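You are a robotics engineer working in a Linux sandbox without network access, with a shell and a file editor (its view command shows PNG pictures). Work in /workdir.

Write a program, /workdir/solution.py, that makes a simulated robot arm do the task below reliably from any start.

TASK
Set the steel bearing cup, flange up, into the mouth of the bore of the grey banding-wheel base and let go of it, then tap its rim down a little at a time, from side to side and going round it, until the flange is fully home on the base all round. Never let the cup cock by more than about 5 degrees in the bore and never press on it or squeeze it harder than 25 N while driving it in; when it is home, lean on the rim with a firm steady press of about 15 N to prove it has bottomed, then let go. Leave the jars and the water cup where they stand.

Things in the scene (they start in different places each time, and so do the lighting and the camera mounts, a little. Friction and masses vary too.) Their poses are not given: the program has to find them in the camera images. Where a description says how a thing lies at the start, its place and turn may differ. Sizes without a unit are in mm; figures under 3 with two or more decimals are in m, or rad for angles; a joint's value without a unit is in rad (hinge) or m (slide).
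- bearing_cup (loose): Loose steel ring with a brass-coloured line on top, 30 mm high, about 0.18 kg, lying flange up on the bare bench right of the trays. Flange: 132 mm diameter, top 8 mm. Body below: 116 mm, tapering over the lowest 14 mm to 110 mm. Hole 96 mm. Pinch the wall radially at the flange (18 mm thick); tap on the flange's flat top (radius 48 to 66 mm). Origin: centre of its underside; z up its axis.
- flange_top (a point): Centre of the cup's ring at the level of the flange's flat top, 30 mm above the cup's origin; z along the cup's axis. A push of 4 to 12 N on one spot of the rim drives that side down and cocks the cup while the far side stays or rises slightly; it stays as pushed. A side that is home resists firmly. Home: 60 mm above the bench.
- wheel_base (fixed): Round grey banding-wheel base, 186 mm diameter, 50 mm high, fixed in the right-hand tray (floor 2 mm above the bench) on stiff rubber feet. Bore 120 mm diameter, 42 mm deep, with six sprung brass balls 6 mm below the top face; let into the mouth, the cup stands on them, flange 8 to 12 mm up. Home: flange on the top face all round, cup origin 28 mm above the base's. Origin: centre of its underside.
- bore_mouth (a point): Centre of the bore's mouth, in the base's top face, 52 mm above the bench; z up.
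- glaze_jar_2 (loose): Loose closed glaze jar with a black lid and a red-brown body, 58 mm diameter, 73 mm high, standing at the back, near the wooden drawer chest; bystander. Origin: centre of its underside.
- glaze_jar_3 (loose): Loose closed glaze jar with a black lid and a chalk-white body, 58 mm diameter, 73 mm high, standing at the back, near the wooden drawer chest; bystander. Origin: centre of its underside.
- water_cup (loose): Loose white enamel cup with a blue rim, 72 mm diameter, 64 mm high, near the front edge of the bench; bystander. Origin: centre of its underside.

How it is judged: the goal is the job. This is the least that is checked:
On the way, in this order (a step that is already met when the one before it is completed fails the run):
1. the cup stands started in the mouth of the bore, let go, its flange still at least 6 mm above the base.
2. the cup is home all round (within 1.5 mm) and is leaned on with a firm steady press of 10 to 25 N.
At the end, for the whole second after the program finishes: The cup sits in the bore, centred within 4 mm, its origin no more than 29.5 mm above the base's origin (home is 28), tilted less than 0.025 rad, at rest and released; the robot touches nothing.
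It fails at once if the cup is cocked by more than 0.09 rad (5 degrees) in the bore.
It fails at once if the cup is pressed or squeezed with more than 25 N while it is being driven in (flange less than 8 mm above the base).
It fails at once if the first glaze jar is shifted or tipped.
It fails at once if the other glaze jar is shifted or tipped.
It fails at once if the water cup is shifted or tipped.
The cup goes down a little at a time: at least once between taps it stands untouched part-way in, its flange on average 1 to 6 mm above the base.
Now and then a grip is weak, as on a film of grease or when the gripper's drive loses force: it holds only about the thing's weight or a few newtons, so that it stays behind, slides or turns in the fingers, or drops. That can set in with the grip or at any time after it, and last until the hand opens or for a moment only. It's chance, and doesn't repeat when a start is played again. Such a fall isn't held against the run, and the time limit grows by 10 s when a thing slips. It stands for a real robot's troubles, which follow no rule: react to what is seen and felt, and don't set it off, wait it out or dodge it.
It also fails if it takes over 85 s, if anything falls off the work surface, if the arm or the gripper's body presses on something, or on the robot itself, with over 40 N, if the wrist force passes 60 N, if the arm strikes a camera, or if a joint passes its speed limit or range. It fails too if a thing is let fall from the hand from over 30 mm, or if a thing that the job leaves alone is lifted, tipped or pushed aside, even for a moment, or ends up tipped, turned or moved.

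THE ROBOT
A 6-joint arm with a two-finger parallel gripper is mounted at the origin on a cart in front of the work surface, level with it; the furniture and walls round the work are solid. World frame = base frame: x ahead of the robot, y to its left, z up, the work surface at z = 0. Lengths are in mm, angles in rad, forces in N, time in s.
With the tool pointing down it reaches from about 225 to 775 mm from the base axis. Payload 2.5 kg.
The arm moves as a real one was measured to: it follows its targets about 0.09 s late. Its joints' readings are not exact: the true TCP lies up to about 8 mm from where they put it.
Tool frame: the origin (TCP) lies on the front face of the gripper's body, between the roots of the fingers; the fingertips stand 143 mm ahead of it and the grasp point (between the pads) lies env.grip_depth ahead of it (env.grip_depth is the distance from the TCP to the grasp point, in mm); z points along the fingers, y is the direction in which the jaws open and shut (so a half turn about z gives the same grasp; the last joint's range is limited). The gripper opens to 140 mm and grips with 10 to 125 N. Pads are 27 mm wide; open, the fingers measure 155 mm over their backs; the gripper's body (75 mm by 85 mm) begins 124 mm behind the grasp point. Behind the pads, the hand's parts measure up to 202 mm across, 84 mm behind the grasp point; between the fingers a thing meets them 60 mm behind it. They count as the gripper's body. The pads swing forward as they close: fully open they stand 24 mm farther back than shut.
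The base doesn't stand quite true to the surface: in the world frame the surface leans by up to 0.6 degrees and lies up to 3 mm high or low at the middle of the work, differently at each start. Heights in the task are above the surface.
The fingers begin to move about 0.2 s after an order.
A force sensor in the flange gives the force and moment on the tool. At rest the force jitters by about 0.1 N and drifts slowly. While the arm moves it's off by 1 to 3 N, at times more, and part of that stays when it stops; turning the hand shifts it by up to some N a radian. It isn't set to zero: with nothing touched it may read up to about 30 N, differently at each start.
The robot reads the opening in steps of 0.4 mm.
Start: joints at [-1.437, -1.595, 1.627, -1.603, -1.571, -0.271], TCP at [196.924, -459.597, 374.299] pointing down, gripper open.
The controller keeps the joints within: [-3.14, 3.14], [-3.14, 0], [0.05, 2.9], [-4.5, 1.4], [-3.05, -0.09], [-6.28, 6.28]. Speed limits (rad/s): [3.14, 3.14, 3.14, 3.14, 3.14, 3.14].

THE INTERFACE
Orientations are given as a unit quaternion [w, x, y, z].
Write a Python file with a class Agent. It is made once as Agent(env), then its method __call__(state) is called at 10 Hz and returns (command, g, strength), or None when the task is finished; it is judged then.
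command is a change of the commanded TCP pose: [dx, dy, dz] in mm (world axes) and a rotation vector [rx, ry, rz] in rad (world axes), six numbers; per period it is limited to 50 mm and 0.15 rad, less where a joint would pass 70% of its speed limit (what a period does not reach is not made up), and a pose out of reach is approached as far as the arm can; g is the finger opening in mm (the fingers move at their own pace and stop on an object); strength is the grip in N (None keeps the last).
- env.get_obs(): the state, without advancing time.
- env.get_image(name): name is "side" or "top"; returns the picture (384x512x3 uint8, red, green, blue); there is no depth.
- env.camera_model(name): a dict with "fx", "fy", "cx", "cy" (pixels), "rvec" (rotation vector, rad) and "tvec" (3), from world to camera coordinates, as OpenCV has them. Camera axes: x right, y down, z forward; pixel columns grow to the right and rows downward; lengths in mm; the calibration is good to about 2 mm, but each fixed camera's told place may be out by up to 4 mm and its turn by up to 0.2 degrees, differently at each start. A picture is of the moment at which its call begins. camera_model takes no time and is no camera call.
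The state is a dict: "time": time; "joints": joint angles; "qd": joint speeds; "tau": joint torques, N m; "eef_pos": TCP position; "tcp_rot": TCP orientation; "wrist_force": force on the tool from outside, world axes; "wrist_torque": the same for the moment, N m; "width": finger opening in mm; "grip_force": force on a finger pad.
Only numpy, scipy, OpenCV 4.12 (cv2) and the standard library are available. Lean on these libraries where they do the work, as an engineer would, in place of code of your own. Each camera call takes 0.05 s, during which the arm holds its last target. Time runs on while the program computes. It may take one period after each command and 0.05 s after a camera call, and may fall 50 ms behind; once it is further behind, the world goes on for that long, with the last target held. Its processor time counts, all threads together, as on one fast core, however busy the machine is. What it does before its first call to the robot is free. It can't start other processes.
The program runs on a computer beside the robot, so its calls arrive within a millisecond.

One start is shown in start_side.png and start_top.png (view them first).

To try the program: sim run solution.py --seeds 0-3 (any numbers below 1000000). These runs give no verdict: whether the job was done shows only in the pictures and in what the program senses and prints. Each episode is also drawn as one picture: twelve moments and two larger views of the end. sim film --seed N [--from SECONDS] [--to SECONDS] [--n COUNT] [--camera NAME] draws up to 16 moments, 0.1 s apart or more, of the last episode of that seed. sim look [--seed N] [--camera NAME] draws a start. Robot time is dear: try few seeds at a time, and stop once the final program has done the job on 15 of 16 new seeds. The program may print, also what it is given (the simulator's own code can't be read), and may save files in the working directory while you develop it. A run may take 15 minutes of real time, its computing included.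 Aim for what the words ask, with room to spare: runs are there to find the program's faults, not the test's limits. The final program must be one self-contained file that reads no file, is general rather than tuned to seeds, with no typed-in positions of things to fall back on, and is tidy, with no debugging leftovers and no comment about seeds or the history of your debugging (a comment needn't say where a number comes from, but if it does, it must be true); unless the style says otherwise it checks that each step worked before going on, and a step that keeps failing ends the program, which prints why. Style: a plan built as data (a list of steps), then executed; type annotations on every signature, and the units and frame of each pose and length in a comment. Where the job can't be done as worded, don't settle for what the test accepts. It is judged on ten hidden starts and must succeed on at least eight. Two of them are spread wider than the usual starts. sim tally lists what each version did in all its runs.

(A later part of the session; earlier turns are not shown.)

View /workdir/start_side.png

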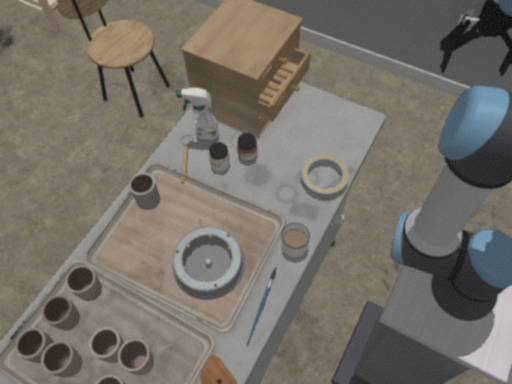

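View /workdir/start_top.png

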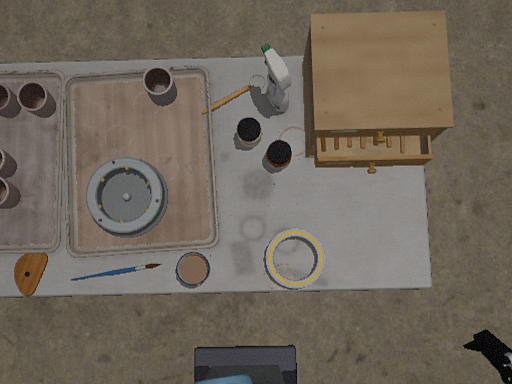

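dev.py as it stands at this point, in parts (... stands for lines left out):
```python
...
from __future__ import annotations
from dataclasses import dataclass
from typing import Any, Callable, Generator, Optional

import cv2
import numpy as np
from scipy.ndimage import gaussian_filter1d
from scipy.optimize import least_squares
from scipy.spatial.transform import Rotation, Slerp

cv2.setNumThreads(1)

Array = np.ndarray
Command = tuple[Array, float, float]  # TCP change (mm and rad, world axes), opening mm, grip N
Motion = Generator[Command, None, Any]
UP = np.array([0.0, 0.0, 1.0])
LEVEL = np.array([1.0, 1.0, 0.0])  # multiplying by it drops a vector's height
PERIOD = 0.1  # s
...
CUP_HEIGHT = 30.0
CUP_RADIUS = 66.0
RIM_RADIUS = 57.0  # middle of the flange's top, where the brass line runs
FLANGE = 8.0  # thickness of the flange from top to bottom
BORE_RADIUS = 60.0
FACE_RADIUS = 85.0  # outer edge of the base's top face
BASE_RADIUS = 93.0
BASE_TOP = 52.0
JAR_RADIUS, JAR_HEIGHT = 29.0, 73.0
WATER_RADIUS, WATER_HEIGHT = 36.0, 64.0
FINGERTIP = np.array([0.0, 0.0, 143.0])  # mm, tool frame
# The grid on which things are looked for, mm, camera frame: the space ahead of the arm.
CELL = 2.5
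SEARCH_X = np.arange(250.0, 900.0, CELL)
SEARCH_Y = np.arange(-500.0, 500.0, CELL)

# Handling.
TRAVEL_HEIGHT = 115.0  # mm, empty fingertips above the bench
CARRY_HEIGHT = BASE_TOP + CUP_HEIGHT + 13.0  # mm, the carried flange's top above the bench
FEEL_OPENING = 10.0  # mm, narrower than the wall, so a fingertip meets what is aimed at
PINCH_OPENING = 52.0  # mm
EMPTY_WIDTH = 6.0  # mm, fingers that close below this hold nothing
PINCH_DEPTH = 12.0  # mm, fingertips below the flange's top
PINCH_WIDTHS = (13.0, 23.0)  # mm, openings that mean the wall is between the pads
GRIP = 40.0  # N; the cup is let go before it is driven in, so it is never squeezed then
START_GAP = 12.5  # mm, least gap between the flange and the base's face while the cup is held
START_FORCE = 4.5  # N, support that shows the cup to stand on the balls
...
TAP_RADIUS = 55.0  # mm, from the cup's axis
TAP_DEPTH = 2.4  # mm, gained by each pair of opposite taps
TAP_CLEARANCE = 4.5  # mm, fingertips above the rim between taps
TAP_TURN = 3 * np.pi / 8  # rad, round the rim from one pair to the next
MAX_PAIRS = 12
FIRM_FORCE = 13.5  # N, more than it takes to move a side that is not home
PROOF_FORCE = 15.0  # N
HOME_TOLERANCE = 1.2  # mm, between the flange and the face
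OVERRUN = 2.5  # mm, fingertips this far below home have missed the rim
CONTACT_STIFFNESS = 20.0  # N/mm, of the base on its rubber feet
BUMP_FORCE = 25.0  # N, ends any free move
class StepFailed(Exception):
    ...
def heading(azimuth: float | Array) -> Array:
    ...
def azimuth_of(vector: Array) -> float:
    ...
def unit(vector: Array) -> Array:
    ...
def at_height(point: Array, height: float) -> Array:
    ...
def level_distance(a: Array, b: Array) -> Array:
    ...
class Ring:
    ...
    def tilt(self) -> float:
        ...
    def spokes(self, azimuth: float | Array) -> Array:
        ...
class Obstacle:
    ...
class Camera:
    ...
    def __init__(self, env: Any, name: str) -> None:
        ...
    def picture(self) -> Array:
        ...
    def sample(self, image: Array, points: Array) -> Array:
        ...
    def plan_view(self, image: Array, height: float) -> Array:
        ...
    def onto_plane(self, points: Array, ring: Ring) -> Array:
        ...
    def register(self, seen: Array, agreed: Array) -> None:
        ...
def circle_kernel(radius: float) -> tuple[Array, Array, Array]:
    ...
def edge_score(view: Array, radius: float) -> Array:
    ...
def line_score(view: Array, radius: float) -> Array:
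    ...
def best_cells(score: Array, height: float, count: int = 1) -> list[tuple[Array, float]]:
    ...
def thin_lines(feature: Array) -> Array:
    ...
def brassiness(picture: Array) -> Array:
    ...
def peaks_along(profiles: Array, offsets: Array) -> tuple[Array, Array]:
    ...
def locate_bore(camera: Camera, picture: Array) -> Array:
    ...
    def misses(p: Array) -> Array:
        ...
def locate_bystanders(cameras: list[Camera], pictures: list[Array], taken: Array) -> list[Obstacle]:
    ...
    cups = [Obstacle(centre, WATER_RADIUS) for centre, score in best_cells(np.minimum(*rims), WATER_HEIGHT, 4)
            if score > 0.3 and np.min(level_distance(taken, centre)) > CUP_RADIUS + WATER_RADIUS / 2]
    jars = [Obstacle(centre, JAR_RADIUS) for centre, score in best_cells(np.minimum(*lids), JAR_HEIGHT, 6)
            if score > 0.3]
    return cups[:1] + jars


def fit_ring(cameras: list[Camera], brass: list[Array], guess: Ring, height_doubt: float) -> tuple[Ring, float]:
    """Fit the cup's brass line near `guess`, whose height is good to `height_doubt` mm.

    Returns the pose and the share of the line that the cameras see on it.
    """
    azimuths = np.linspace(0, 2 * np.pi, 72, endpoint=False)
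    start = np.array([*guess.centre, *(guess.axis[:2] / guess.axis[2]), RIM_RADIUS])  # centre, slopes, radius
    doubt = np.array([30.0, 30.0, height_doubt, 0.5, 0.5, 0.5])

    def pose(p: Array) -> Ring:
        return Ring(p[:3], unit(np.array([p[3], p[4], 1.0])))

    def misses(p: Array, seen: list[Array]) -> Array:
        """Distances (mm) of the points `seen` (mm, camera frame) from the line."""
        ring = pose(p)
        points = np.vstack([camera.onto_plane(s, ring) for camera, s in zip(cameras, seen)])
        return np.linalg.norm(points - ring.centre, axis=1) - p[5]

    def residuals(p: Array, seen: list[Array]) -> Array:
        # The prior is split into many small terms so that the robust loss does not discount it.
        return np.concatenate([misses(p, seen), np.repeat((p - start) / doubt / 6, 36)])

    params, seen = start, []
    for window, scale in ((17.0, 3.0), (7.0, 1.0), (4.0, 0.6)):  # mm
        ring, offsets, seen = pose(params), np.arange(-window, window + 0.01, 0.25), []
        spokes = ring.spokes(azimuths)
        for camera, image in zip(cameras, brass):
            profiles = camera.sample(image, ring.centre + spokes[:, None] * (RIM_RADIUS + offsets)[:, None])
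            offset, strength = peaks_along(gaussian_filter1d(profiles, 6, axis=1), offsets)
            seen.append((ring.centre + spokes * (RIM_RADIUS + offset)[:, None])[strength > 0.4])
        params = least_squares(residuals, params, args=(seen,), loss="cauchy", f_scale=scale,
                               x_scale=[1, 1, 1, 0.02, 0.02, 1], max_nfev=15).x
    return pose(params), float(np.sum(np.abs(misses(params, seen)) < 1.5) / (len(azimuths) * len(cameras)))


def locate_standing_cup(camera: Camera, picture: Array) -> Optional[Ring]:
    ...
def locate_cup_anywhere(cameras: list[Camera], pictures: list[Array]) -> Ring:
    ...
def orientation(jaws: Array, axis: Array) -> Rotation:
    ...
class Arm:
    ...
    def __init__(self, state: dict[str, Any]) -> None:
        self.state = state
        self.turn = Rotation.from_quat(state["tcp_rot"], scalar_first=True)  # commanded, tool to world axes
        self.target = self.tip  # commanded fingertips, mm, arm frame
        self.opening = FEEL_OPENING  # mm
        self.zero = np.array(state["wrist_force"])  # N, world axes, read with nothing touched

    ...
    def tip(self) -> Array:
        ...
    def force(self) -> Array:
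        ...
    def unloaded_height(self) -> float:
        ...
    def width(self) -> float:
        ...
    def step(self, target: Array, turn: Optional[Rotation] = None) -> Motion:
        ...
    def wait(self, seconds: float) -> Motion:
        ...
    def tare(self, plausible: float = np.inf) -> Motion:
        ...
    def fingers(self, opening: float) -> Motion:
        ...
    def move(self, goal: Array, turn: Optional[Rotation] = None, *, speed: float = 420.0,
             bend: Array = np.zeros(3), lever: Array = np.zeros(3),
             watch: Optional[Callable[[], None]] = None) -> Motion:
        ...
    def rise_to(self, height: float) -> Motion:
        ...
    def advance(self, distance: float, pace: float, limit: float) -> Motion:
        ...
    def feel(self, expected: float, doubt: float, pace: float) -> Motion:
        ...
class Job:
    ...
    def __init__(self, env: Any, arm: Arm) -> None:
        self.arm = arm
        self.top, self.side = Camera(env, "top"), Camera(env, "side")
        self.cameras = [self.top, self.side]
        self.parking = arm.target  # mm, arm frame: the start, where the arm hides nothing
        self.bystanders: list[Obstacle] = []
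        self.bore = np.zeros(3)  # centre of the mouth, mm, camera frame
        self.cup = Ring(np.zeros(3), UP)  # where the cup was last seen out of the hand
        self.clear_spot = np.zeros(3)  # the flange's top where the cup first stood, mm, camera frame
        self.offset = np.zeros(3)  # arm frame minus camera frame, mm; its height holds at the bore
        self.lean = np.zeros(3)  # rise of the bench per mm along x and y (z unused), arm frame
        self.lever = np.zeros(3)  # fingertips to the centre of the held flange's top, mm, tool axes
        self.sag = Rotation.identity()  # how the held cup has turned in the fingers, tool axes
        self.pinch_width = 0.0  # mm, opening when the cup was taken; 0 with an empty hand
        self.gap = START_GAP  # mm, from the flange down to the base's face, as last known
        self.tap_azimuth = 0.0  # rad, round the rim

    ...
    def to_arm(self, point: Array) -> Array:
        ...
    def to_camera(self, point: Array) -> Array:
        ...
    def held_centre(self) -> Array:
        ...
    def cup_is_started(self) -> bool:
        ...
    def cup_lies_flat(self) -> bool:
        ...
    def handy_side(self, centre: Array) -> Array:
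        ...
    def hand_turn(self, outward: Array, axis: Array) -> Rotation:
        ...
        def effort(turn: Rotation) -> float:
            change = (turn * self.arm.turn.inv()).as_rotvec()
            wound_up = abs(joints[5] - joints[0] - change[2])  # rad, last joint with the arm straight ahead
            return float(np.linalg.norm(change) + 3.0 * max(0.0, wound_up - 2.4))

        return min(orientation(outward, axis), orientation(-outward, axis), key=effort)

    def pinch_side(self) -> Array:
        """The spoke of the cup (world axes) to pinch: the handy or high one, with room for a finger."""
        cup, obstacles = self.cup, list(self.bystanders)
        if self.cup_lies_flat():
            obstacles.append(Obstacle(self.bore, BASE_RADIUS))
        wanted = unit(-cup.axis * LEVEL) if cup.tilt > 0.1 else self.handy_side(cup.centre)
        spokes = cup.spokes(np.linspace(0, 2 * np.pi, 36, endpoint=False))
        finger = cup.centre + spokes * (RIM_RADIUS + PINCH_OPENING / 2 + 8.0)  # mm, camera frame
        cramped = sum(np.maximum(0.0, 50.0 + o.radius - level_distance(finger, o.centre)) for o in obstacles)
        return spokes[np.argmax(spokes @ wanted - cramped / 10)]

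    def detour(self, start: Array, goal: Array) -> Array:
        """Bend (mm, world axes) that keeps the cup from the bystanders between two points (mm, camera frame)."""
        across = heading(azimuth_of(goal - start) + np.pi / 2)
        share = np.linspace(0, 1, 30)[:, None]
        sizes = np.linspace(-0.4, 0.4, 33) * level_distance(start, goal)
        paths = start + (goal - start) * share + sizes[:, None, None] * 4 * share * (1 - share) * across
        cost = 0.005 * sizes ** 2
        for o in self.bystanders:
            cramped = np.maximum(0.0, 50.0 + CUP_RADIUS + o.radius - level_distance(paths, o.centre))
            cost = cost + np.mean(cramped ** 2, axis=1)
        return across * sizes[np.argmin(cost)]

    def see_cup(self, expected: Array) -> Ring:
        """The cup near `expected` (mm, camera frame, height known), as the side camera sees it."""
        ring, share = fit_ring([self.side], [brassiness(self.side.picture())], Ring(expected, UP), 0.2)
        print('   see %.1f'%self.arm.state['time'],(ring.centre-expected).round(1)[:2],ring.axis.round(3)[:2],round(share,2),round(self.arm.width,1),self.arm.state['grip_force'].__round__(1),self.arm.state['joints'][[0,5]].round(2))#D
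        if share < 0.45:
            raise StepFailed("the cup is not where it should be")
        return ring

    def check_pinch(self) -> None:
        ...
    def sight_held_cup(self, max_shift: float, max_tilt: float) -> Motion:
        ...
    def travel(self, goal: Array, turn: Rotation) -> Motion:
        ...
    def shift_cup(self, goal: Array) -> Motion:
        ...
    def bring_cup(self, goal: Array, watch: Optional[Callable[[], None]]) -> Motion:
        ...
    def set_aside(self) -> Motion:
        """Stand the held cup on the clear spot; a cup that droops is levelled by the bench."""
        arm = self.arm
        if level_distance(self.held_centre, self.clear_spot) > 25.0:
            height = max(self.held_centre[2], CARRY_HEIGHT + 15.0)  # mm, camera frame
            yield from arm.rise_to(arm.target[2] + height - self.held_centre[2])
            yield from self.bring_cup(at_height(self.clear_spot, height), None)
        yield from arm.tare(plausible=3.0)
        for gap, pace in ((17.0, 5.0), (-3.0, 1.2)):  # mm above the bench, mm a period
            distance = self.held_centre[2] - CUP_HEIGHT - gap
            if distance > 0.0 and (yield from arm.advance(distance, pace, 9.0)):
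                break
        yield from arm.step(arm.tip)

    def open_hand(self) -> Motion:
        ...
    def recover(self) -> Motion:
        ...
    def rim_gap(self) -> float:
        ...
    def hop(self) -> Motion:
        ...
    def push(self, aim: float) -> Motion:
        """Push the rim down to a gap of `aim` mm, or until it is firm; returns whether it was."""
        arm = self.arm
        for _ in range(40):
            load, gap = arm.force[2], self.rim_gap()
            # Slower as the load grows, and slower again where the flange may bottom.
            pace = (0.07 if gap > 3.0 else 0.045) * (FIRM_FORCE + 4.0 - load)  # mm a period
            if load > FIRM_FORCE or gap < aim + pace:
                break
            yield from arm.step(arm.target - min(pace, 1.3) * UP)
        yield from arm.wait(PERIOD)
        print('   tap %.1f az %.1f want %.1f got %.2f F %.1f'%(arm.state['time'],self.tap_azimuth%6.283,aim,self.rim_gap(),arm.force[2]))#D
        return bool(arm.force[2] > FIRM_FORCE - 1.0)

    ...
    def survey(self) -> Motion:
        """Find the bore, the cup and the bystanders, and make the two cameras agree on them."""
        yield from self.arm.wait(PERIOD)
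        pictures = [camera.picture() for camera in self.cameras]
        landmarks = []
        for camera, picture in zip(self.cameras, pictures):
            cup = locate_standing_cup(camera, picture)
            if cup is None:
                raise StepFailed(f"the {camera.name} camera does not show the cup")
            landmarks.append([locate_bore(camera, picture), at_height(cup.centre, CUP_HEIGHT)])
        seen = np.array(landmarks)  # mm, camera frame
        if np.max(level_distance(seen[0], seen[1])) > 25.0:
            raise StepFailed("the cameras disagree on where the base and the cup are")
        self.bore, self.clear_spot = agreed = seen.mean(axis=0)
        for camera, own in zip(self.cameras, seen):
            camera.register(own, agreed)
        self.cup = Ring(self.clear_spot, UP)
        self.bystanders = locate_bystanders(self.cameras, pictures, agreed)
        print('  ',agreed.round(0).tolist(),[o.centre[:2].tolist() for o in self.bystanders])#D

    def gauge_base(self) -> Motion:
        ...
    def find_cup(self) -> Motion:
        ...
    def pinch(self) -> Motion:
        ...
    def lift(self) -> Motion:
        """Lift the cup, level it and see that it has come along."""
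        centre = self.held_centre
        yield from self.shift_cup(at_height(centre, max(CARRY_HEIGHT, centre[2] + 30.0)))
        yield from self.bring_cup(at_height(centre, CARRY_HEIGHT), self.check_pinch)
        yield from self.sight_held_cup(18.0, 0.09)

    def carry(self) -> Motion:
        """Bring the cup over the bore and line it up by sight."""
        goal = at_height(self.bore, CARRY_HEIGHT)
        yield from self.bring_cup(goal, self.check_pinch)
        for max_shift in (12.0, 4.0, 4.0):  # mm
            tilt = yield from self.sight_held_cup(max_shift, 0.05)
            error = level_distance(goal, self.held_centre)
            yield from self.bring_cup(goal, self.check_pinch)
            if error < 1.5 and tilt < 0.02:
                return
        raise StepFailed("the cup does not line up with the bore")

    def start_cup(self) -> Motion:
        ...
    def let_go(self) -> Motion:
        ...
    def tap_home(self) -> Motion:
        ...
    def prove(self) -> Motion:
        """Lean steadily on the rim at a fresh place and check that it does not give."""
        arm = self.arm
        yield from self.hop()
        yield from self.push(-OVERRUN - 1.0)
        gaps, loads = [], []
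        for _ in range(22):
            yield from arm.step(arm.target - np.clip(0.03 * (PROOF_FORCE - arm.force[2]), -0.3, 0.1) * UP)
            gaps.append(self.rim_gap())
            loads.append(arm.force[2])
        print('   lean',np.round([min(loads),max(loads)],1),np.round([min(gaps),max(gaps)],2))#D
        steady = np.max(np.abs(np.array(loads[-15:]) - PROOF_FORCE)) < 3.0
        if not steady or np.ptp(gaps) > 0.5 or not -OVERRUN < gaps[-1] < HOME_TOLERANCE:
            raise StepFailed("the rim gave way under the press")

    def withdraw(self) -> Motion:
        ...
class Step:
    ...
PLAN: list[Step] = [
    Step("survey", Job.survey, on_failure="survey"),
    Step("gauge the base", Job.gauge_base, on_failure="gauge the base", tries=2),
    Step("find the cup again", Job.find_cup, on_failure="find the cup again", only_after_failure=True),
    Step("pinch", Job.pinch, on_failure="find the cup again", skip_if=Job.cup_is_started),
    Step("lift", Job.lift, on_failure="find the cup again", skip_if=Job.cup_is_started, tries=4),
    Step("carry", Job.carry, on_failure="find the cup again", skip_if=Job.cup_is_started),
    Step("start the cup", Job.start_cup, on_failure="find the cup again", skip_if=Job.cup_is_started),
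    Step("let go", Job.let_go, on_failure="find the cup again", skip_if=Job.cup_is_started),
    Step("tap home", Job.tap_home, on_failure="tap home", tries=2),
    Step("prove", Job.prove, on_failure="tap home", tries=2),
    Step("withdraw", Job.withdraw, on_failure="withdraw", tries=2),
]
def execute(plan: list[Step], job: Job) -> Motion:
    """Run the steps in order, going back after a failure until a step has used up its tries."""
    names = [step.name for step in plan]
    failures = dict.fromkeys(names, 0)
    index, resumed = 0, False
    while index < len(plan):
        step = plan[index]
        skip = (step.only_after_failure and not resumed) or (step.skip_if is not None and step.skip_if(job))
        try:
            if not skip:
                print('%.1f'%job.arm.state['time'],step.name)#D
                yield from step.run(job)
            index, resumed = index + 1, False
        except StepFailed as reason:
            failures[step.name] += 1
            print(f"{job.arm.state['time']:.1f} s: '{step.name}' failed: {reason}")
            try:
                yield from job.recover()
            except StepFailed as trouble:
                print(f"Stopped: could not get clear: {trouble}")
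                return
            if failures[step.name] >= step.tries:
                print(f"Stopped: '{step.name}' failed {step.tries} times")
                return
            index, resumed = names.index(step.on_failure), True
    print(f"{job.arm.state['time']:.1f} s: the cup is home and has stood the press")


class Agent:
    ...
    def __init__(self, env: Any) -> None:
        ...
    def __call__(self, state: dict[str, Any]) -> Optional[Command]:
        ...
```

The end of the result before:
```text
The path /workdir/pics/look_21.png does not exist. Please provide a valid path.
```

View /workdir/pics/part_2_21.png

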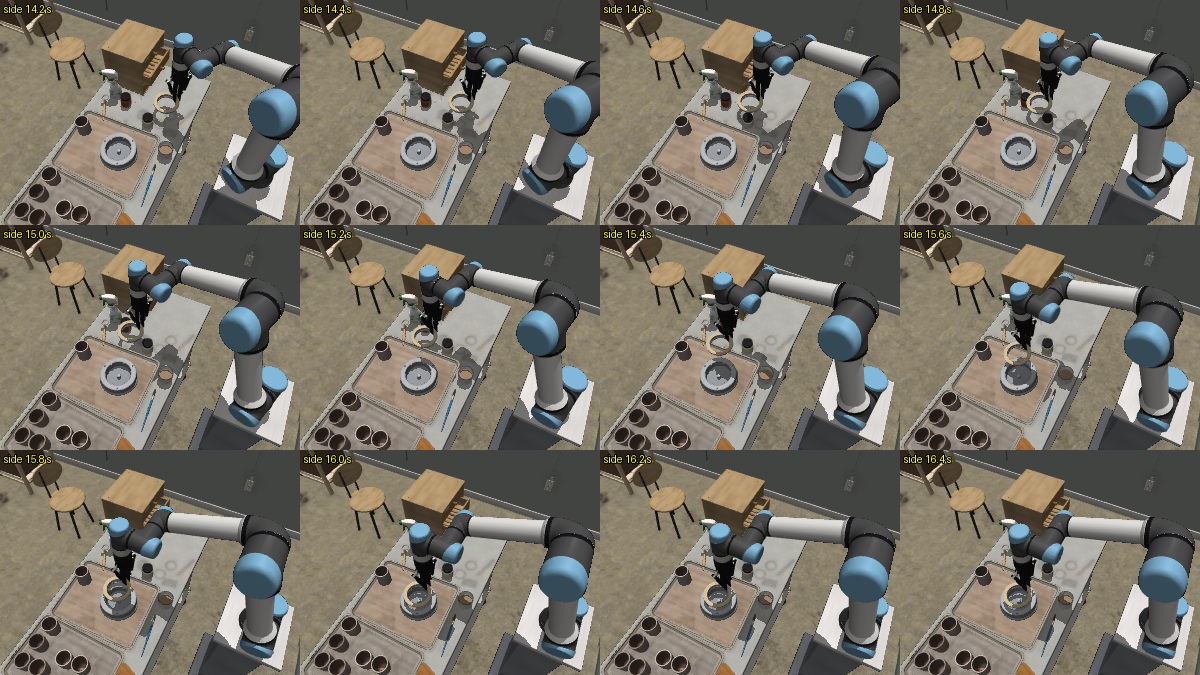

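```bash
cd /workdir; cat > t3.py <<'E'
import pickle,glob
from dev import *
class Env:
    def __init__(s,d): s.d=d
    def camera_model(s,n): return s.d['cams'][n]
    def get_image(s,n): return s.d['ims'][n][0]
rows=[]
for f in sorted(glob.glob('d/start*.pkl'))[1:2]:
    e=Env(pickle.load(open(f,'rb')))
    j=Job(e,Arm(e.d['st']));list(j.survey())
    for c in j.cameras:
        r=[]
        for z in (60,100,140,180):
            g=np.stack(np.meshgrid(np.arange(800,500,-.7),np.arange(-100,-420,-.7),[z],indexing='ij'),-1)[:,:,0]
            im=np.ascontiguousarray(c.sample(c.picture(),g)[:,:,::-1].astype('u1'))
            for x in (600,700): cv2.line(im,(0,int((800-x)/.7)),(999,int((800-x)/.7)),(0,0,255))
            for y in (-200,-300): cv2.line(im,(int((-100-y)/.7),0),(int((-100-y)/.7),999),(0,0,255))
            r.append(im)
        rows.append(np.hstack(r))
cv2.imwrite('pics/r.png',np.vstack(rows))
r=[]
for f in sorted(glob.glob('d/start*.pkl')):
    e=Env(pickle.load(open(f,'rb')))
    C=[Camera(e,n) for n in('top','side')]
    S=[c.plan_view(cv2.cvtColor(e.get_image(c.name),cv2.COLOR_RGB2HSV)[...,1].copy(),110) for c in C]
    r.append(np.minimum(*S)[::-1,::-1]*1.5)
cv2.imwrite('pics/r2.png',np.vstack([np.hstack(r[:4]),np.hstack(r[4:])]))
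E
python3 t3.py
```

View /workdir/pics/r.png

View /workdir/pics/r2.png

```text
   [[679.0, 193.0, 52.0], [546.0, -64.0, 30.0]] [[407.5, 122.5], [665.0, -97.5], [732.5, -20.0], [807.5, 447.5], [837.5, 165.0]]
[ WARN:0@1.364] global loadsave.cpp:1063 imwrite_ Unsupported depth image for selected encoder is fallbacked to CV_8U.
```

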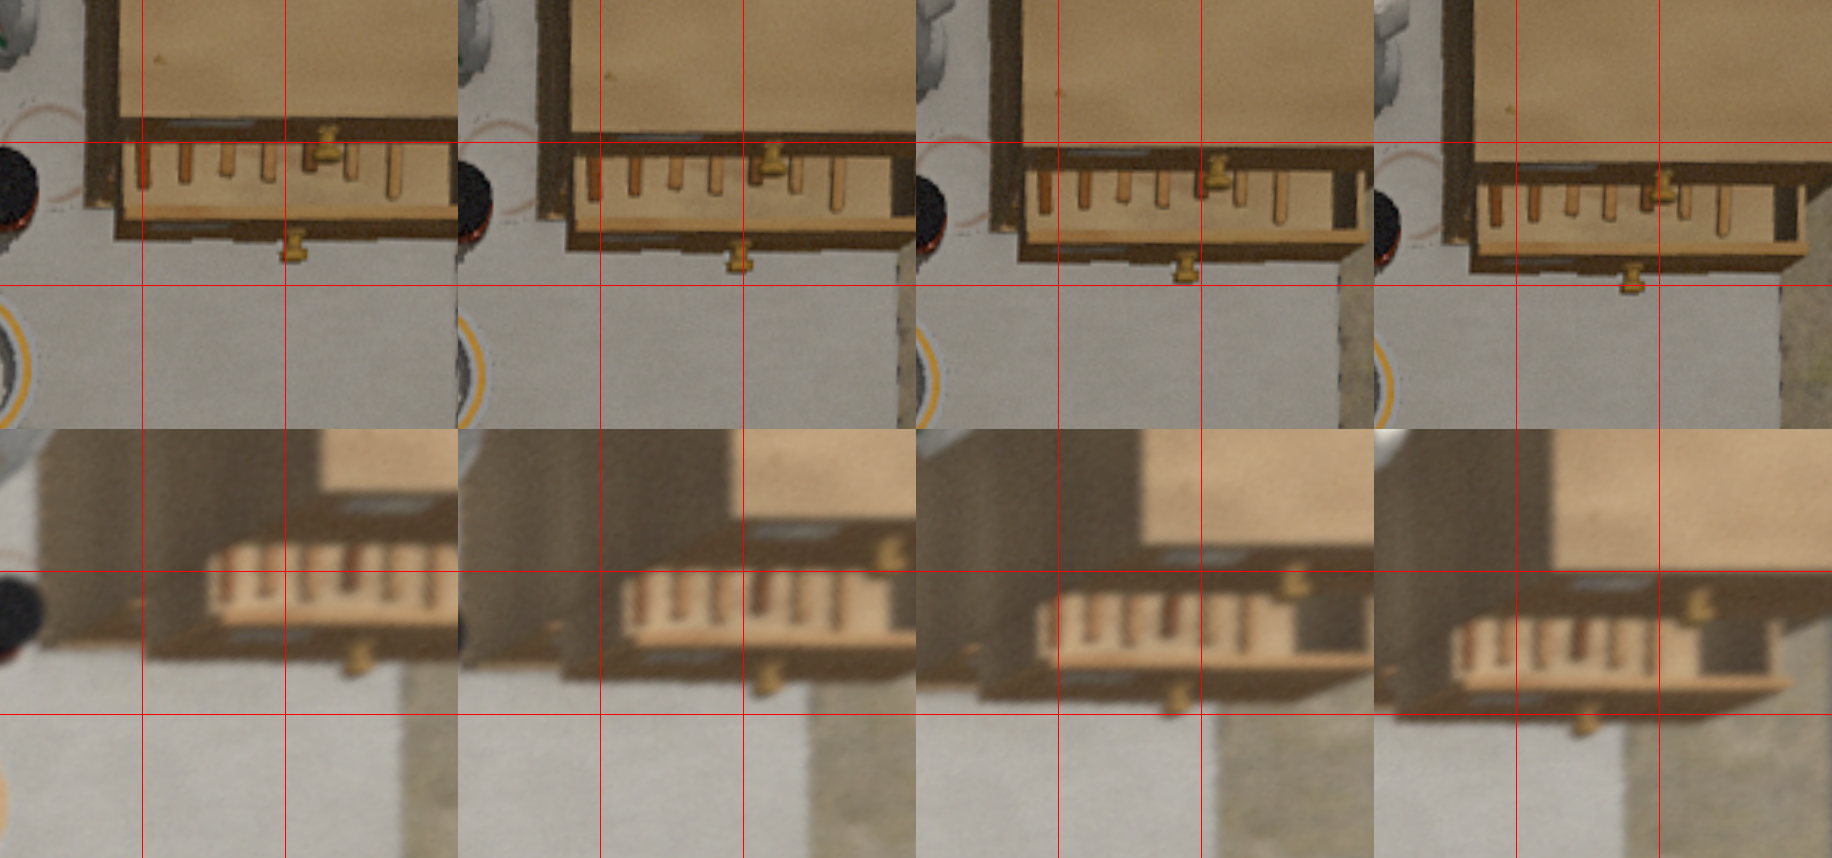

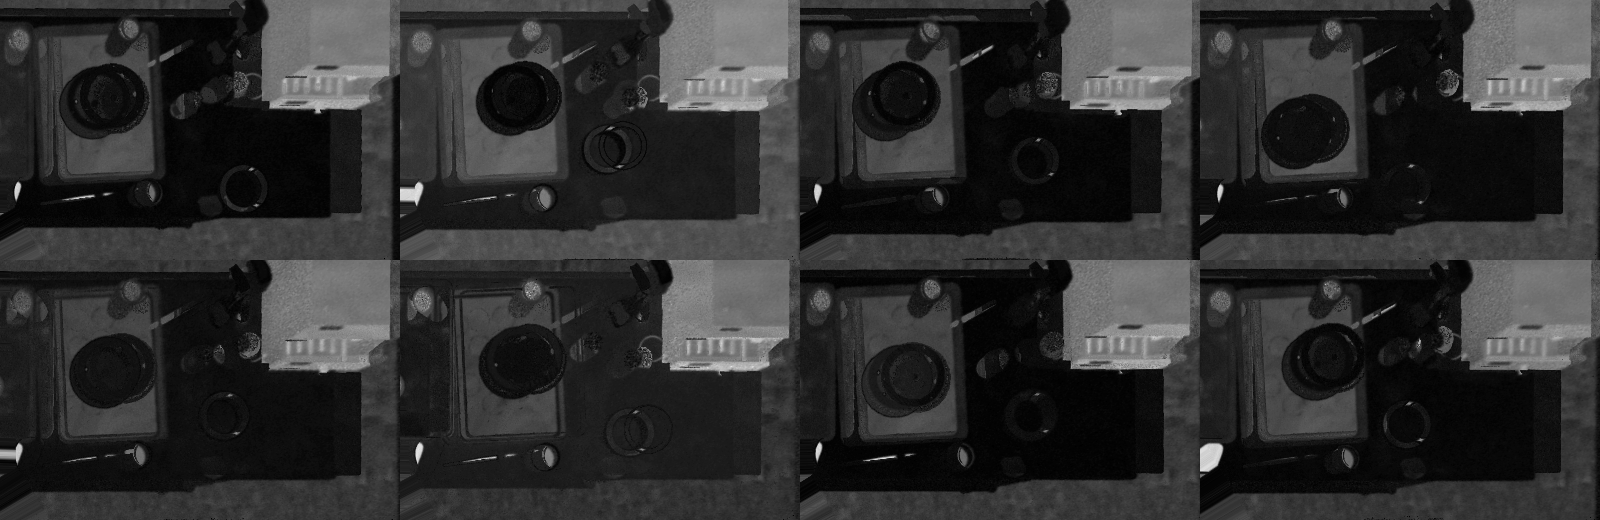

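```bash
cd /workdir; python3 - <<'E'
s=open('dev.py').read()
def R(a,b,n=1):
    global s
    assert s.count(a)>=1,a
    assert n==0 or s.count(a)==n,(a,s.count(a))
    s=s.replace(a,b)
def between(a,b,new):
    global s
    i=s.index(a);j=s.index(b,i);s=s[:i]+new+s[j:]
between("CARRY_HEIGHT = BASE","FEEL_OPENING",'''CARRY_HEIGHT = JAR_HEIGHT + CUP_HEIGHT + 17.0  # mm, flange's top above the bench: clears the jars
HOVER_HEIGHT = BASE_TOP + CUP_HEIGHT + 12.0  # mm, the same while lining up with the bore
''')
R('''def fit_ring(''','''def locate_chest(cameras: list[Camera], pictures: list[Array]) -> Array:
    """Points on the outline of the wooden chest and its drawer at carrying height (mm, camera frame)."""
    views = [camera.plan_view(cv2.cvtColor(picture, cv2.COLOR_RGB2HSV)[..., 1].copy(), CARRY_HEIGHT)
             for camera, picture in zip(cameras, pictures)]
    saturation = cv2.blur(np.minimum(*views), (3, 3))
    wood = (saturation > 0.7 * np.percentile(saturation, 97)).astype(np.uint8)
    wood = cv2.morphologyEx(wood, cv2.MORPH_OPEN, np.ones((5, 5), np.uint8))
    outlines, _ = cv2.findContours(wood, cv2.RETR_EXTERNAL, cv2.CHAIN_APPROX_NONE)
    if not outlines:
        raise StepFailed("the cameras do not show the chest")
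    columns, rows = max(outlines, key=cv2.contourArea)[::3, 0].T
    return np.column_stack([SEARCH_X[rows], SEARCH_Y[columns], np.full(len(rows), CARRY_HEIGHT)])


def fit_ring(''')
R("from scipy.spatial.transform","from scipy.spatial import KDTree\nfrom scipy.spatial.transform")
R("        self.bore = np.zeros(3)  #","        self.chest = KDTree(np.zeros((1, 2)))  # x and y of its outline, mm, camera frame\n        self.bore = np.zeros(3)  #")
R("        self.bystanders = locate_bystanders(self.cameras, pictures, agreed)\n","""        self.bystanders = locate_bystanders(self.cameras, pictures, agreed)
        self.chest = KDTree(locate_chest(self.cameras, pictures)[:, :2])
        self.clear_spot = self.clear_of_chest(self.cup.centre)
""")
R("self.bore, self.clear_spot = agreed = seen.mean(axis=0)\n","agreed = seen.mean(axis=0)\n")
R("        self.cup = Ring(self.clear_spot, UP)\n","        self.bore, self.cup = agreed[0], Ring(agreed[1], UP)\n")
R('''    def pinch_side(self)''','''    def clear_of_chest(self, centre: Array) -> Array:
        """The place nearest to `centre` (both mm, camera frame) where the cup can pass the drawer."""
        distance, nearest = self.chest.query(centre[:2])
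        away = heading(azimuth_of(centre[:2] - self.chest.data[nearest]))
        return centre + away * np.clip(CUP_RADIUS + 20.0 - distance, 0.0, 35.0)

    def pinch_side(self)''')
R("for o in obstacles)\n","for o in obstacles)\n        cramped = cramped + np.maximum(0.0, 70.0 - self.chest.query(finger[:, :2])[0])\n")
between("    def detour","    def see_cup",'''    def detour(self, start: Array, goal: Array) -> Array:
        """Bend (mm, world axes) for the cup's way between two points (mm, camera frame).

        It keeps off the chest and, in case the cup drops, away from the bystanders.
        """
        across = heading(azimuth_of(goal - start) + np.pi / 2)
        share = np.linspace(0, 1, 30)[:, None]
        sizes = np.linspace(-0.25, 0.25, 21) * level_distance(start, goal)  # mm
        paths = start + (goal - start) * share + sizes[:, None, None] * 4 * share * (1 - share) * across
        cramped = 30.0 * np.maximum(0.0, 30.0 + CUP_RADIUS - self.chest.query(paths[..., :2])[0]) ** 2
        for o in self.bystanders:
            cramped += np.maximum(0.0, 50.0 + CUP_RADIUS + o.radius - level_distance(paths, o.centre)) ** 2
        return across * sizes[np.argmin(cramped.mean(axis=1) + 0.005 * sizes ** 2)]

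''')
R("CARRY_HEIGHT + 15.0)","CARRY_HEIGHT + 20.0)")
R('''        centre = self.held_centre
        yield from self.shift_cup(at_height(centre, max(CARRY_HEIGHT, centre[2] + 30.0)))''','''        centre = self.clear_of_chest(self.held_centre)
        yield from self.shift_cup(at_height(centre, max(CARRY_HEIGHT, centre[2] + 30.0)))''')
R('''        goal = at_height(self.bore, CARRY_HEIGHT)
        yield from self.bring_cup(goal, self.check_pinch)
''','''        goal = at_height(self.bore, HOVER_HEIGHT)
        yield from self.bring_cup(at_height(goal, CARRY_HEIGHT), self.check_pinch)
        yield from self.shift_cup(goal)
''')
R("the flange's top where the cup first stood","the flange's top about where the cup first stood")
open('dev.py','w').write(s)
E
cat > t4.py <<'E'
import pickle,glob,time
from dev import *
class Env:
    def __init__(s,d): s.d=d
    def camera_model(s,n): return s.d['cams'][n]
    def get_image(s,n): return s.d['ims'][n][0]
r=[]
for f in sorted(glob.glob('d/start*.pkl')):
    e=Env(pickle.load(open(f,'rb')))
    j=Job(e,Arm(e.d['st']));list(j.survey())
    im=np.ascontiguousarray(j.top.plan_view(j.top.picture(),120).astype('u1')[:,:,::-1])
    px=lambda p:(int((p[1]+500)/2.5),int((p[0]-250)/2.5))
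    for p in j.chest.data: cv2.circle(im,px(p),1,(0,0,255))
    for c in (j.cup.centre,np.array([575,-190,30.])):
        a=j.clear_of_chest(c);b=j.detour(a,j.bore);j.cup=Ring(c,UP)
        for u in np.linspace(0,1,8): cv2.circle(im,px(a+(j.bore-a)*u+4*u*(1-u)*b),26,(0,255,0) if c[0]!=575 else (255,0,0))
        cv2.circle(im,px(c+57*j.pinch_side()),4,(255,0,255),-1)
    r.append(im[::-1,::-1])
cv2.imwrite('pics/r2.png',np.vstack([np.hstack(r[:4]),np.hstack(r[4:])]))
E
python3 t4.py >/dev/null
```

View /workdir/pics/r2.png

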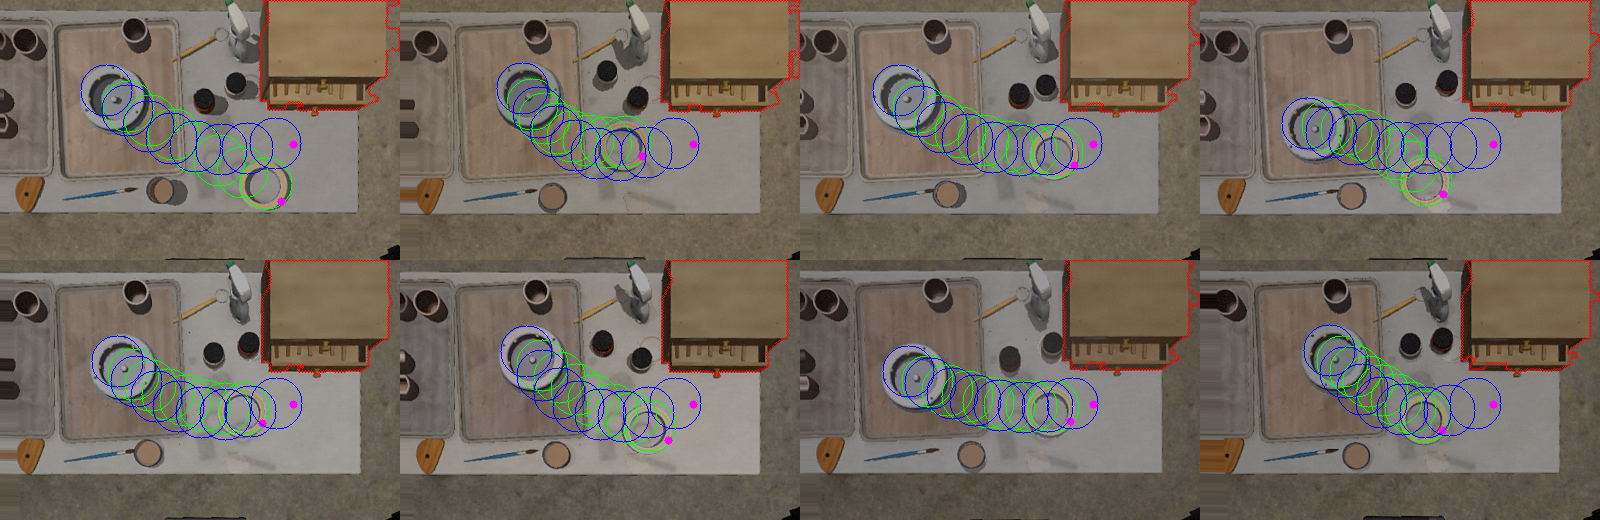

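```bash
cd /workdir; python3 - <<'E'
s=open('dev.py').read()
def R(a,b):
    global s
    assert s.count(a)==1,a
    s=s.replace(a,b)
i=s.index("    wood = (saturation >");j=s.index("    return np.column_stack([SEARCH_X[rows]")
s=s[:i]+'''    excess = saturation - 0.7 * np.percentile(saturation, 97)
    wood = cv2.morphologyEx((excess > 0).astype(np.uint8), cv2.MORPH_OPEN, np.ones((5, 5), np.uint8))
    count, labels = cv2.connectedComponents(wood)
    if count < 2:
        raise StepFailed("the cameras do not show the chest")
    chest = 1 + np.argmax(np.bincount(labels.ravel(), excess.ravel())[1:])
    outlines, _ = cv2.findContours((labels == chest).astype(np.uint8), cv2.RETR_EXTERNAL, cv2.CHAIN_APPROX_NONE)
    columns, rows = outlines[0][::3, 0].T
'''+s[j:]
R('''            raise StepFailed("the rim gave way under the press")
''','''            raise StepFailed("the rim gave way under the press")
        print(f"The rim stood {np.mean(loads):.1f} N with the flange {gaps[-1]:+.1f} mm from the face")
''')
R('the cup is home and has stood the press','the job is done')
open('dev.py','w').write(s)
E
python3 t4.py >/dev/null; grep -v '#D' dev.py > solution.py; python3 -m pyflakes solution.py; awk 'length>120' solution.py; sed -n '15,85p;300,420p' solution.py
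cat > mk.sh <<'E'
mk(){ (grep -v '#D2' dev.py | grep -v "print('   tap"; cat fault.py; echo "TRIGGER=lambda c,d:$2"; echo "OPEN=$3; DUR=$4") > $1; }
E
. ./mk.sh; mk f1.py "c[1]>-70" 26 1; mk f2.py "d<215" 26 1
sim run solution.py --seeds 21 >o1 & sim run f1.py --seeds 11 >o2 & sim run f2.py --seeds 12 >o3; wait; cat o1 o2 o3; sim tally | tail -4
```

View /workdir/pics/r2.png

```text
import numpy as np
from scipy.ndimage import gaussian_filter1d
from scipy.optimize import least_squares
from scipy.spatial import KDTree
from scipy.spatial.transform import Rotation, Slerp

cv2.setNumThreads(1)

Array = np.ndarray
Command = tuple[Array, float, float]  # TCP change (mm and rad, world axes), opening mm, grip N
Motion = Generator[Command, None, Any]

UP = np.array([0.0, 0.0, 1.0])
LEVEL = np.array([1.0, 1.0, 0.0])  # multiplying by it drops a vector's height
PERIOD = 0.1  # s

# Sizes of the things, mm; heights are above the bench.
CUP_HEIGHT = 30.0
CUP_RADIUS = 66.0
RIM_RADIUS = 57.0  # middle of the flange's top, where the brass line runs
FLANGE = 8.0  # thickness of the flange from top to bottom
BORE_RADIUS = 60.0
FACE_RADIUS = 85.0  # outer edge of the base's top face
BASE_RADIUS = 93.0
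BASE_TOP = 52.0
JAR_RADIUS, JAR_HEIGHT = 29.0, 73.0
WATER_RADIUS, WATER_HEIGHT = 36.0, 64.0
FINGERTIP = np.array([0.0, 0.0, 143.0])  # mm, tool frame

# The grid on which things are looked for, mm, camera frame: the space ahead of the arm.
CELL = 2.5
SEARCH_X = np.arange(250.0, 900.0, CELL)
SEARCH_Y = np.arange(-500.0, 500.0, CELL)

# Handling.
TRAVEL_HEIGHT = 115.0  # mm, empty fingertips above the bench
CARRY_HEIGHT = JAR_HEIGHT + CUP_HEIGHT + 17.0  # mm, flange's top above the bench: clears the jars
HOVER_HEIGHT = BASE_TOP + CUP_HEIGHT + 12.0  # mm, the same while lining up with the bore
FEEL_OPENING = 10.0  # mm, narrower than the wall, so a fingertip meets what is aimed at
PINCH_OPENING = 52.0  # mm
EMPTY_WIDTH = 6.0  # mm, fingers that close below this hold nothing
PINCH_DEPTH = 12.0  # mm, fingertips below the flange's top
PINCH_WIDTHS = (13.0, 23.0)  # mm, openings that mean the wall is between the pads
GRIP = 40.0  # N; the cup is let go before it is driven in, so it is never squeezed then
START_GAP = 12.5  # mm, least gap between the flange and the base's face while the cup is held
START_FORCE = 4.5  # N, support that shows the cup to stand on the balls

# Tapping.
TAP_RADIUS = 55.0  # mm, from the cup's axis
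TAP_DEPTH = 2.4  # mm, gained by each pair of opposite taps
TAP_CLEARANCE = 4.5  # mm, fingertips above the rim between taps
TAP_TURN = 3 * np.pi / 8  # rad, round the rim from one pair to the next
MAX_PAIRS = 12
FIRM_FORCE = 13.5  # N, more than it takes to move a side that is not home
PROOF_FORCE = 15.0  # N
HOME_TOLERANCE = 1.2  # mm, between the flange and the face
OVERRUN = 2.5  # mm, fingertips this far below home have missed the rim
CONTACT_STIFFNESS = 20.0  # N/mm, of the base on its rubber feet
BUMP_FORCE = 25.0  # N, ends any free move


class StepFailed(Exception):
    """A step did not have the effect it should have had."""


def heading(azimuth: float | Array) -> Array:
    """Level unit vector(s), world axes, at `azimuth` rad from x."""
    return np.stack([np.cos(azimuth), np.sin(azimuth), np.zeros_like(azimuth)], axis=-1)


def azimuth_of(vector: Array) -> float:
    params, seen = start, []
    for window, scale in ((17.0, 3.0), (7.0, 1.0), (4.0, 0.6)):  # mm
        ring, offsets, seen = pose(params), np.arange(-window, window + 0.01, 0.25), []
        spokes = ring.spokes(azimuths)
        for camera, image in zip(cameras, brass):
            profiles = camera.sample(image, ring.centre + spokes[:, None] * (RIM_RADIUS + offsets)[:, None])
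            offset, strength = peaks_along(gaussian_filter1d(profiles, 6, axis=1), offsets)
            seen.append((ring.centre + spokes * (RIM_RADIUS + offset)[:, None])[strength > 0.4])
        params = least_squares(residuals, params, args=(seen,), loss="cauchy", f_scale=scale,
                               x_scale=[1, 1, 1, 0.02, 0.02, 1], max_nfev=15).x
    return pose(params), float(np.sum(np.abs(misses(params, seen)) < 1.5) / (len(azimuths) * len(cameras)))


def locate_standing_cup(camera: Camera, picture: Array) -> Optional[Ring]:
    """Pose of the cup, supposing that it stands on the bench; None if no such cup shows."""
    brass = brassiness(picture)
    score = line_score(camera.plan_view(np.minimum(brass, 1.0), CUP_HEIGHT), RIM_RADIUS)
    ring, share = fit_ring([camera], [brass], Ring(best_cells(score, CUP_HEIGHT)[0][0], UP), 0.1)
    return ring if share > 0.7 else None


def locate_cup_anywhere(cameras: list[Camera], pictures: list[Array]) -> Ring:
    """Pose of a cup that may lean on something or lie on top of it."""
    brass = [brassiness(picture) for picture in pictures]
    soft = [cv2.GaussianBlur(np.minimum(image, 1.0), (0, 0), 1.0) for image in brass]
    axes = [UP] + [np.cos(tilt) * UP + np.sin(tilt) * direction
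                   for tilt, count in ((0.2, 6), (0.4, 10), (0.6, 14), (0.8, 16))  # rad
                   for direction in heading(np.linspace(0, 2 * np.pi, count, endpoint=False))]
    azimuths = np.linspace(0, 2 * np.pi, 16, endpoint=False)
    circles = np.array([RIM_RADIUS * Ring(np.zeros(3), axis).spokes(azimuths) for axis in axes])
    shifts = np.mgrid[-20:21:5, -20:21:5, 0:1].reshape(3, -1).T  # mm, world axes
    heights = np.arange(CUP_HEIGHT, BASE_TOP + CUP_HEIGHT + 5, 7.0)  # mm, camera frame
    view = cv2.dilate(cameras[0].plan_view(soft[0], BASE_TOP), np.ones((3, 3), np.uint8))
    for rough, _ in best_cells(line_score(view, RIM_RADIUS - 2), BASE_TOP, 4):
        ray = rough - cameras[0].place
        centres = np.vstack([rough + ray * (height - BASE_TOP) / ray[2] + shifts for height in heights])
        points = centres[:, None] + circles.reshape(-1, 3)
        votes = sum(camera.sample(image, points) for camera, image in zip(cameras, soft))
        votes = votes.reshape(len(centres), len(axes), -1).sum(axis=2)
        centre, axis = np.unravel_index(np.argmax(votes), votes.shape)
        ring, share = fit_ring(cameras, brass, Ring(centres[centre], axes[axis]), 10.0)
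        if share > 0.6:
            return ring
    raise StepFailed("the cup is nowhere to be seen flange up")


# ---------------------------------------------------------------------------- motion


def orientation(jaws: Array, axis: Array) -> Rotation:
    """Tool to world axes for jaws that open along `jaws` and fingers that point against `axis`."""
    return Rotation.from_matrix(np.column_stack([np.cross(jaws, -axis), jaws, -axis]))


class Arm:
    """Moves the fingertips (mm, arm frame). Each motion yields one command per period."""

    def __init__(self, state: dict[str, Any]) -> None:
        self.state = state
        self.turn = Rotation.from_quat(state["tcp_rot"], scalar_first=True)  # commanded, tool to world axes
        self.target = self.tip  # commanded fingertips, mm, arm frame
        self.opening = FEEL_OPENING  # mm
        self.zero = np.array(state["wrist_force"])  # N, world axes, read with nothing touched

    @property
    def tip(self) -> Array:
        """Where the fingertips are, mm, arm frame."""
        turn = Rotation.from_quat(self.state["tcp_rot"], scalar_first=True)
        return self.state["eef_pos"] + turn.apply(FINGERTIP)

    @property
    def force(self) -> Array:
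        """Force on the hand, N, world axes."""
        return self.state["wrist_force"] - self.zero

    @property
    def unloaded_height(self) -> float:
        """Height (mm, arm frame) that the surface under the fingertips has when it is not pressed."""
        return float(self.tip[2] + max(0.0, self.force[2]) / CONTACT_STIFFNESS)

    @property
    def width(self) -> float:
        """Opening of the fingers, mm."""
        return float(self.state["width"])

    def step(self, target: Array, turn: Optional[Rotation] = None) -> Motion:
        """Spend one period heading for `target` (mm, arm frame) and the orientation `turn`."""
        turn = self.turn if turn is None else turn
        shift = (target - turn.apply(FINGERTIP)) - (self.target - self.turn.apply(FINGERTIP))
        command = np.concatenate([shift, (turn * self.turn.inv()).as_rotvec()])
        self.target, self.turn = target, turn
        yield command, self.opening, GRIP

    def wait(self, seconds: float) -> Motion:
        for _ in range(round(seconds / PERIOD)):
            yield from self.step(self.target)

    def tare(self, plausible: float = np.inf) -> Motion:
        """Come to rest and zero the force, unless it reads over `plausible` N."""
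        yield from self.wait(0.2)
        if abs(self.force[2]) < plausible:
            self.zero = np.array(self.state["wrist_force"])

    def fingers(self, opening: float) -> Motion:
        """Drive the fingers towards `opening` mm and wait until they stop."""
        self.opening = opening
        yield from self.wait(0.3)
        for _ in range(15):
            before = self.width
            yield from self.wait(PERIOD)
            if abs(self.width - before) < 0.5:
                return

    def move(self, goal: Array, turn: Optional[Rotation] = None, *, speed: float = 420.0,
             bend: Array = np.zeros(3), lever: Array = np.zeros(3),
             watch: Optional[Callable[[], None]] = None) -> Motion:
        """Bring the point `lever` (mm from the fingertips, tool axes) to `goal` (mm, arm frame).

        The path bows out by `bend` (mm, world axes) at its middle, `speed` (mm/s) is its
        top speed, and `watch` is called every period.
        """
seed 21: ran (45.49 s, 0.34 s of it while the program computed)
  peaks (forces smoothed over 0.04 s; joint_speed as a share of its limit): {'wrist_N': 17.18, 'joint_speed': 0.35}
  printed:
    The rim stood 14.9 N with the flange +0.1 mm from the face
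    44.1 s: the job is done
seed 21 drawn, picture: /workdir/pics/film_27_21.png
1 run
seed 11: ran (52.68 s, 0.33 s of it while the program computed)
  peaks (forces smoothed over 0.04 s; joint_speed as a share of its limit): {'wrist_N': 16.65, 'joint_speed': 0.39}
  printed:
    0.0 survey
       [[650.0, 202.0, 52.0], [514.0, -120.0, 30.0]] [[412.5, 115.0], [600.0, -37.5], [810.0, 447.5], [682.5, -62.5]]
    0.1 gauge the base
       face [ 9.50000e-03 -2.50000e-03  5.39838e+01]
    8.8 pinch
       rim err 0.4
    13.9 lift
       see 14.8 [-4.4  3. ] [0.048 0.003] 0.9 16.9 36.4 [-0.6  0.1]
    14.8 carry
    FAULT at 15.2 [498. -44. 119.] 289
    15.5 s: 'carry' failed: the cup slipped in the fingers
    16.0 find the cup again
       quick Ring(centre=array([487.10592163, -39.23444298,  29.99918718]), axis=array([-0.00335511, -0.00250036,  0.99999125]))
    16.1 pinch
       rim err 0.3
    20.1 lift
       see 21.0 [-0.8 -0.9] [0.006 0.008] 0.9 16.5 39.1 [-0.48  0.14]
    21.0 carry
       see 23.0 [-0.9 -3.2] [0. 0.] 0.88 16.5 39.1 [0.01 0.22]
       see 23.3 [ 0.1 -0.1] [-0.001 -0.001] 0.88 16.5 39.1 [0.01 0.23]
    23.5 start the cup
       ins 12.5 [1.3 0.8 1.6]
    25.1 let go
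       see 25.9 [0.5 0.2] [-0.006 -0.002] 0.9 44.1 0.0 [0.02 0.23]
    25.9 tap home
    46.1 prove
       lean [14.7 15.1] [0.03 0.05]
    The rim stood 15.0 N with the flange +0.0 mm from the face
    50.1 withdraw
       see 51.3 [1.5 0.1] [-0.002  0.001] 1.0 0.0 0.0 [-0.03  0.18]
    51.3 s: the job is done
seed 11 drawn, picture: /workdir/pics/film_28_11.png
1 run
seed 12: ran (54.13 s, 0.47 s of it while the program computed)
  peaks (forces smoothed over 0.04 s; joint_speed as a share of its limit): {'wrist_N': 17.09, 'joint_speed': 0.36}
  printed:
    0.0 survey
       [[642.0, 195.0, 52.0], [442.0, -54.0, 30.0]] [[412.5, 137.5], [710.0, -80.0], [577.5, -47.5], [810.0, 450.0], [837.5, 165.0]]
    0.1 gauge the base
       face [ 1.18000e-02 -3.50000e-03  5.77154e+01]
    8.5 pinch
       rim err 0.5
    13.6 lift
       see 14.5 [-5.1  4.2] [0.005 0.011] 0.9 16.5 38.4 [-0.56  0.12]
    14.5 carry
    FAULT at 15.0 [502.  51. 120.] 200
    15.3 s: 'carry' failed: the cup slipped in the fingers
    15.8 find the cup again
       quick Ring(centre=array([531.40147387,  89.97455702,  30.00050791]), axis=array([-0.01703844,  0.2214533 ,  0.97502212]))
       anywhere [527.6  96.3  44.4] [-0.015  0.219  0.976] 1.0
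    17.9 pinch
    22.0 lift
       see 23.2 [-1.5  0.4] [0.039 0.079] 0.89 16.5 40.1 [-0.19  0.24]
    23.2 carry
       see 24.7 [ 1.3 -3. ] [-0.002  0.002] 0.9 16.5 40.1 [-0.04  0.19]
       see 25.1 [ 0.1 -0.1] [0.002 0.003] 0.9 16.5 40.1 [-0.04  0.2 ]
    25.2 start the cup
       ins 12.5 [ 0.3 -0.8  3.6]
    26.8 let go
       see 27.6 [ 0.5 -0.8] [-0.    -0.019] 0.93 44.1 0.0 [-0.04  0.19]
    27.6 tap home
    47.8 prove
       lean [14.8 15.2] [0.05 0.08]
    The rim stood 15.0 N with the flange +0.1 mm from the face
    51.7 withdraw
       see 52.8 [ 1.9 -0.8] [-0.005 -0.001] 1.0 0.0 0.0 [-0.05  0.19]
    52.8 s: the job is done
seed 12 drawn, picture: /workdir/pics/film_29_12.png
1 run
version 10, run.py: 8 runs, on seeds 20-27; peak wrist force 17 N, highest fall 9 mm, largest shift of a thing to be left alone 4 mm
version 11, solution.py as it stands: 1 runs, on seeds 21; peak wrist force 17 N, highest fall 0 mm, largest shift of a thing to be left alone 0 mm
version 12, f1.py: 1 runs, on seeds 11; peak wrist force 17 N, highest fall 45 mm, largest shift of a thing to be left alone 0 mm
version 13, f2.py: 1 runs, on seeds 12; peak wrist force 17 N, highest fall 46 mm, largest shift of a thing to be left alone 0 mm
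```

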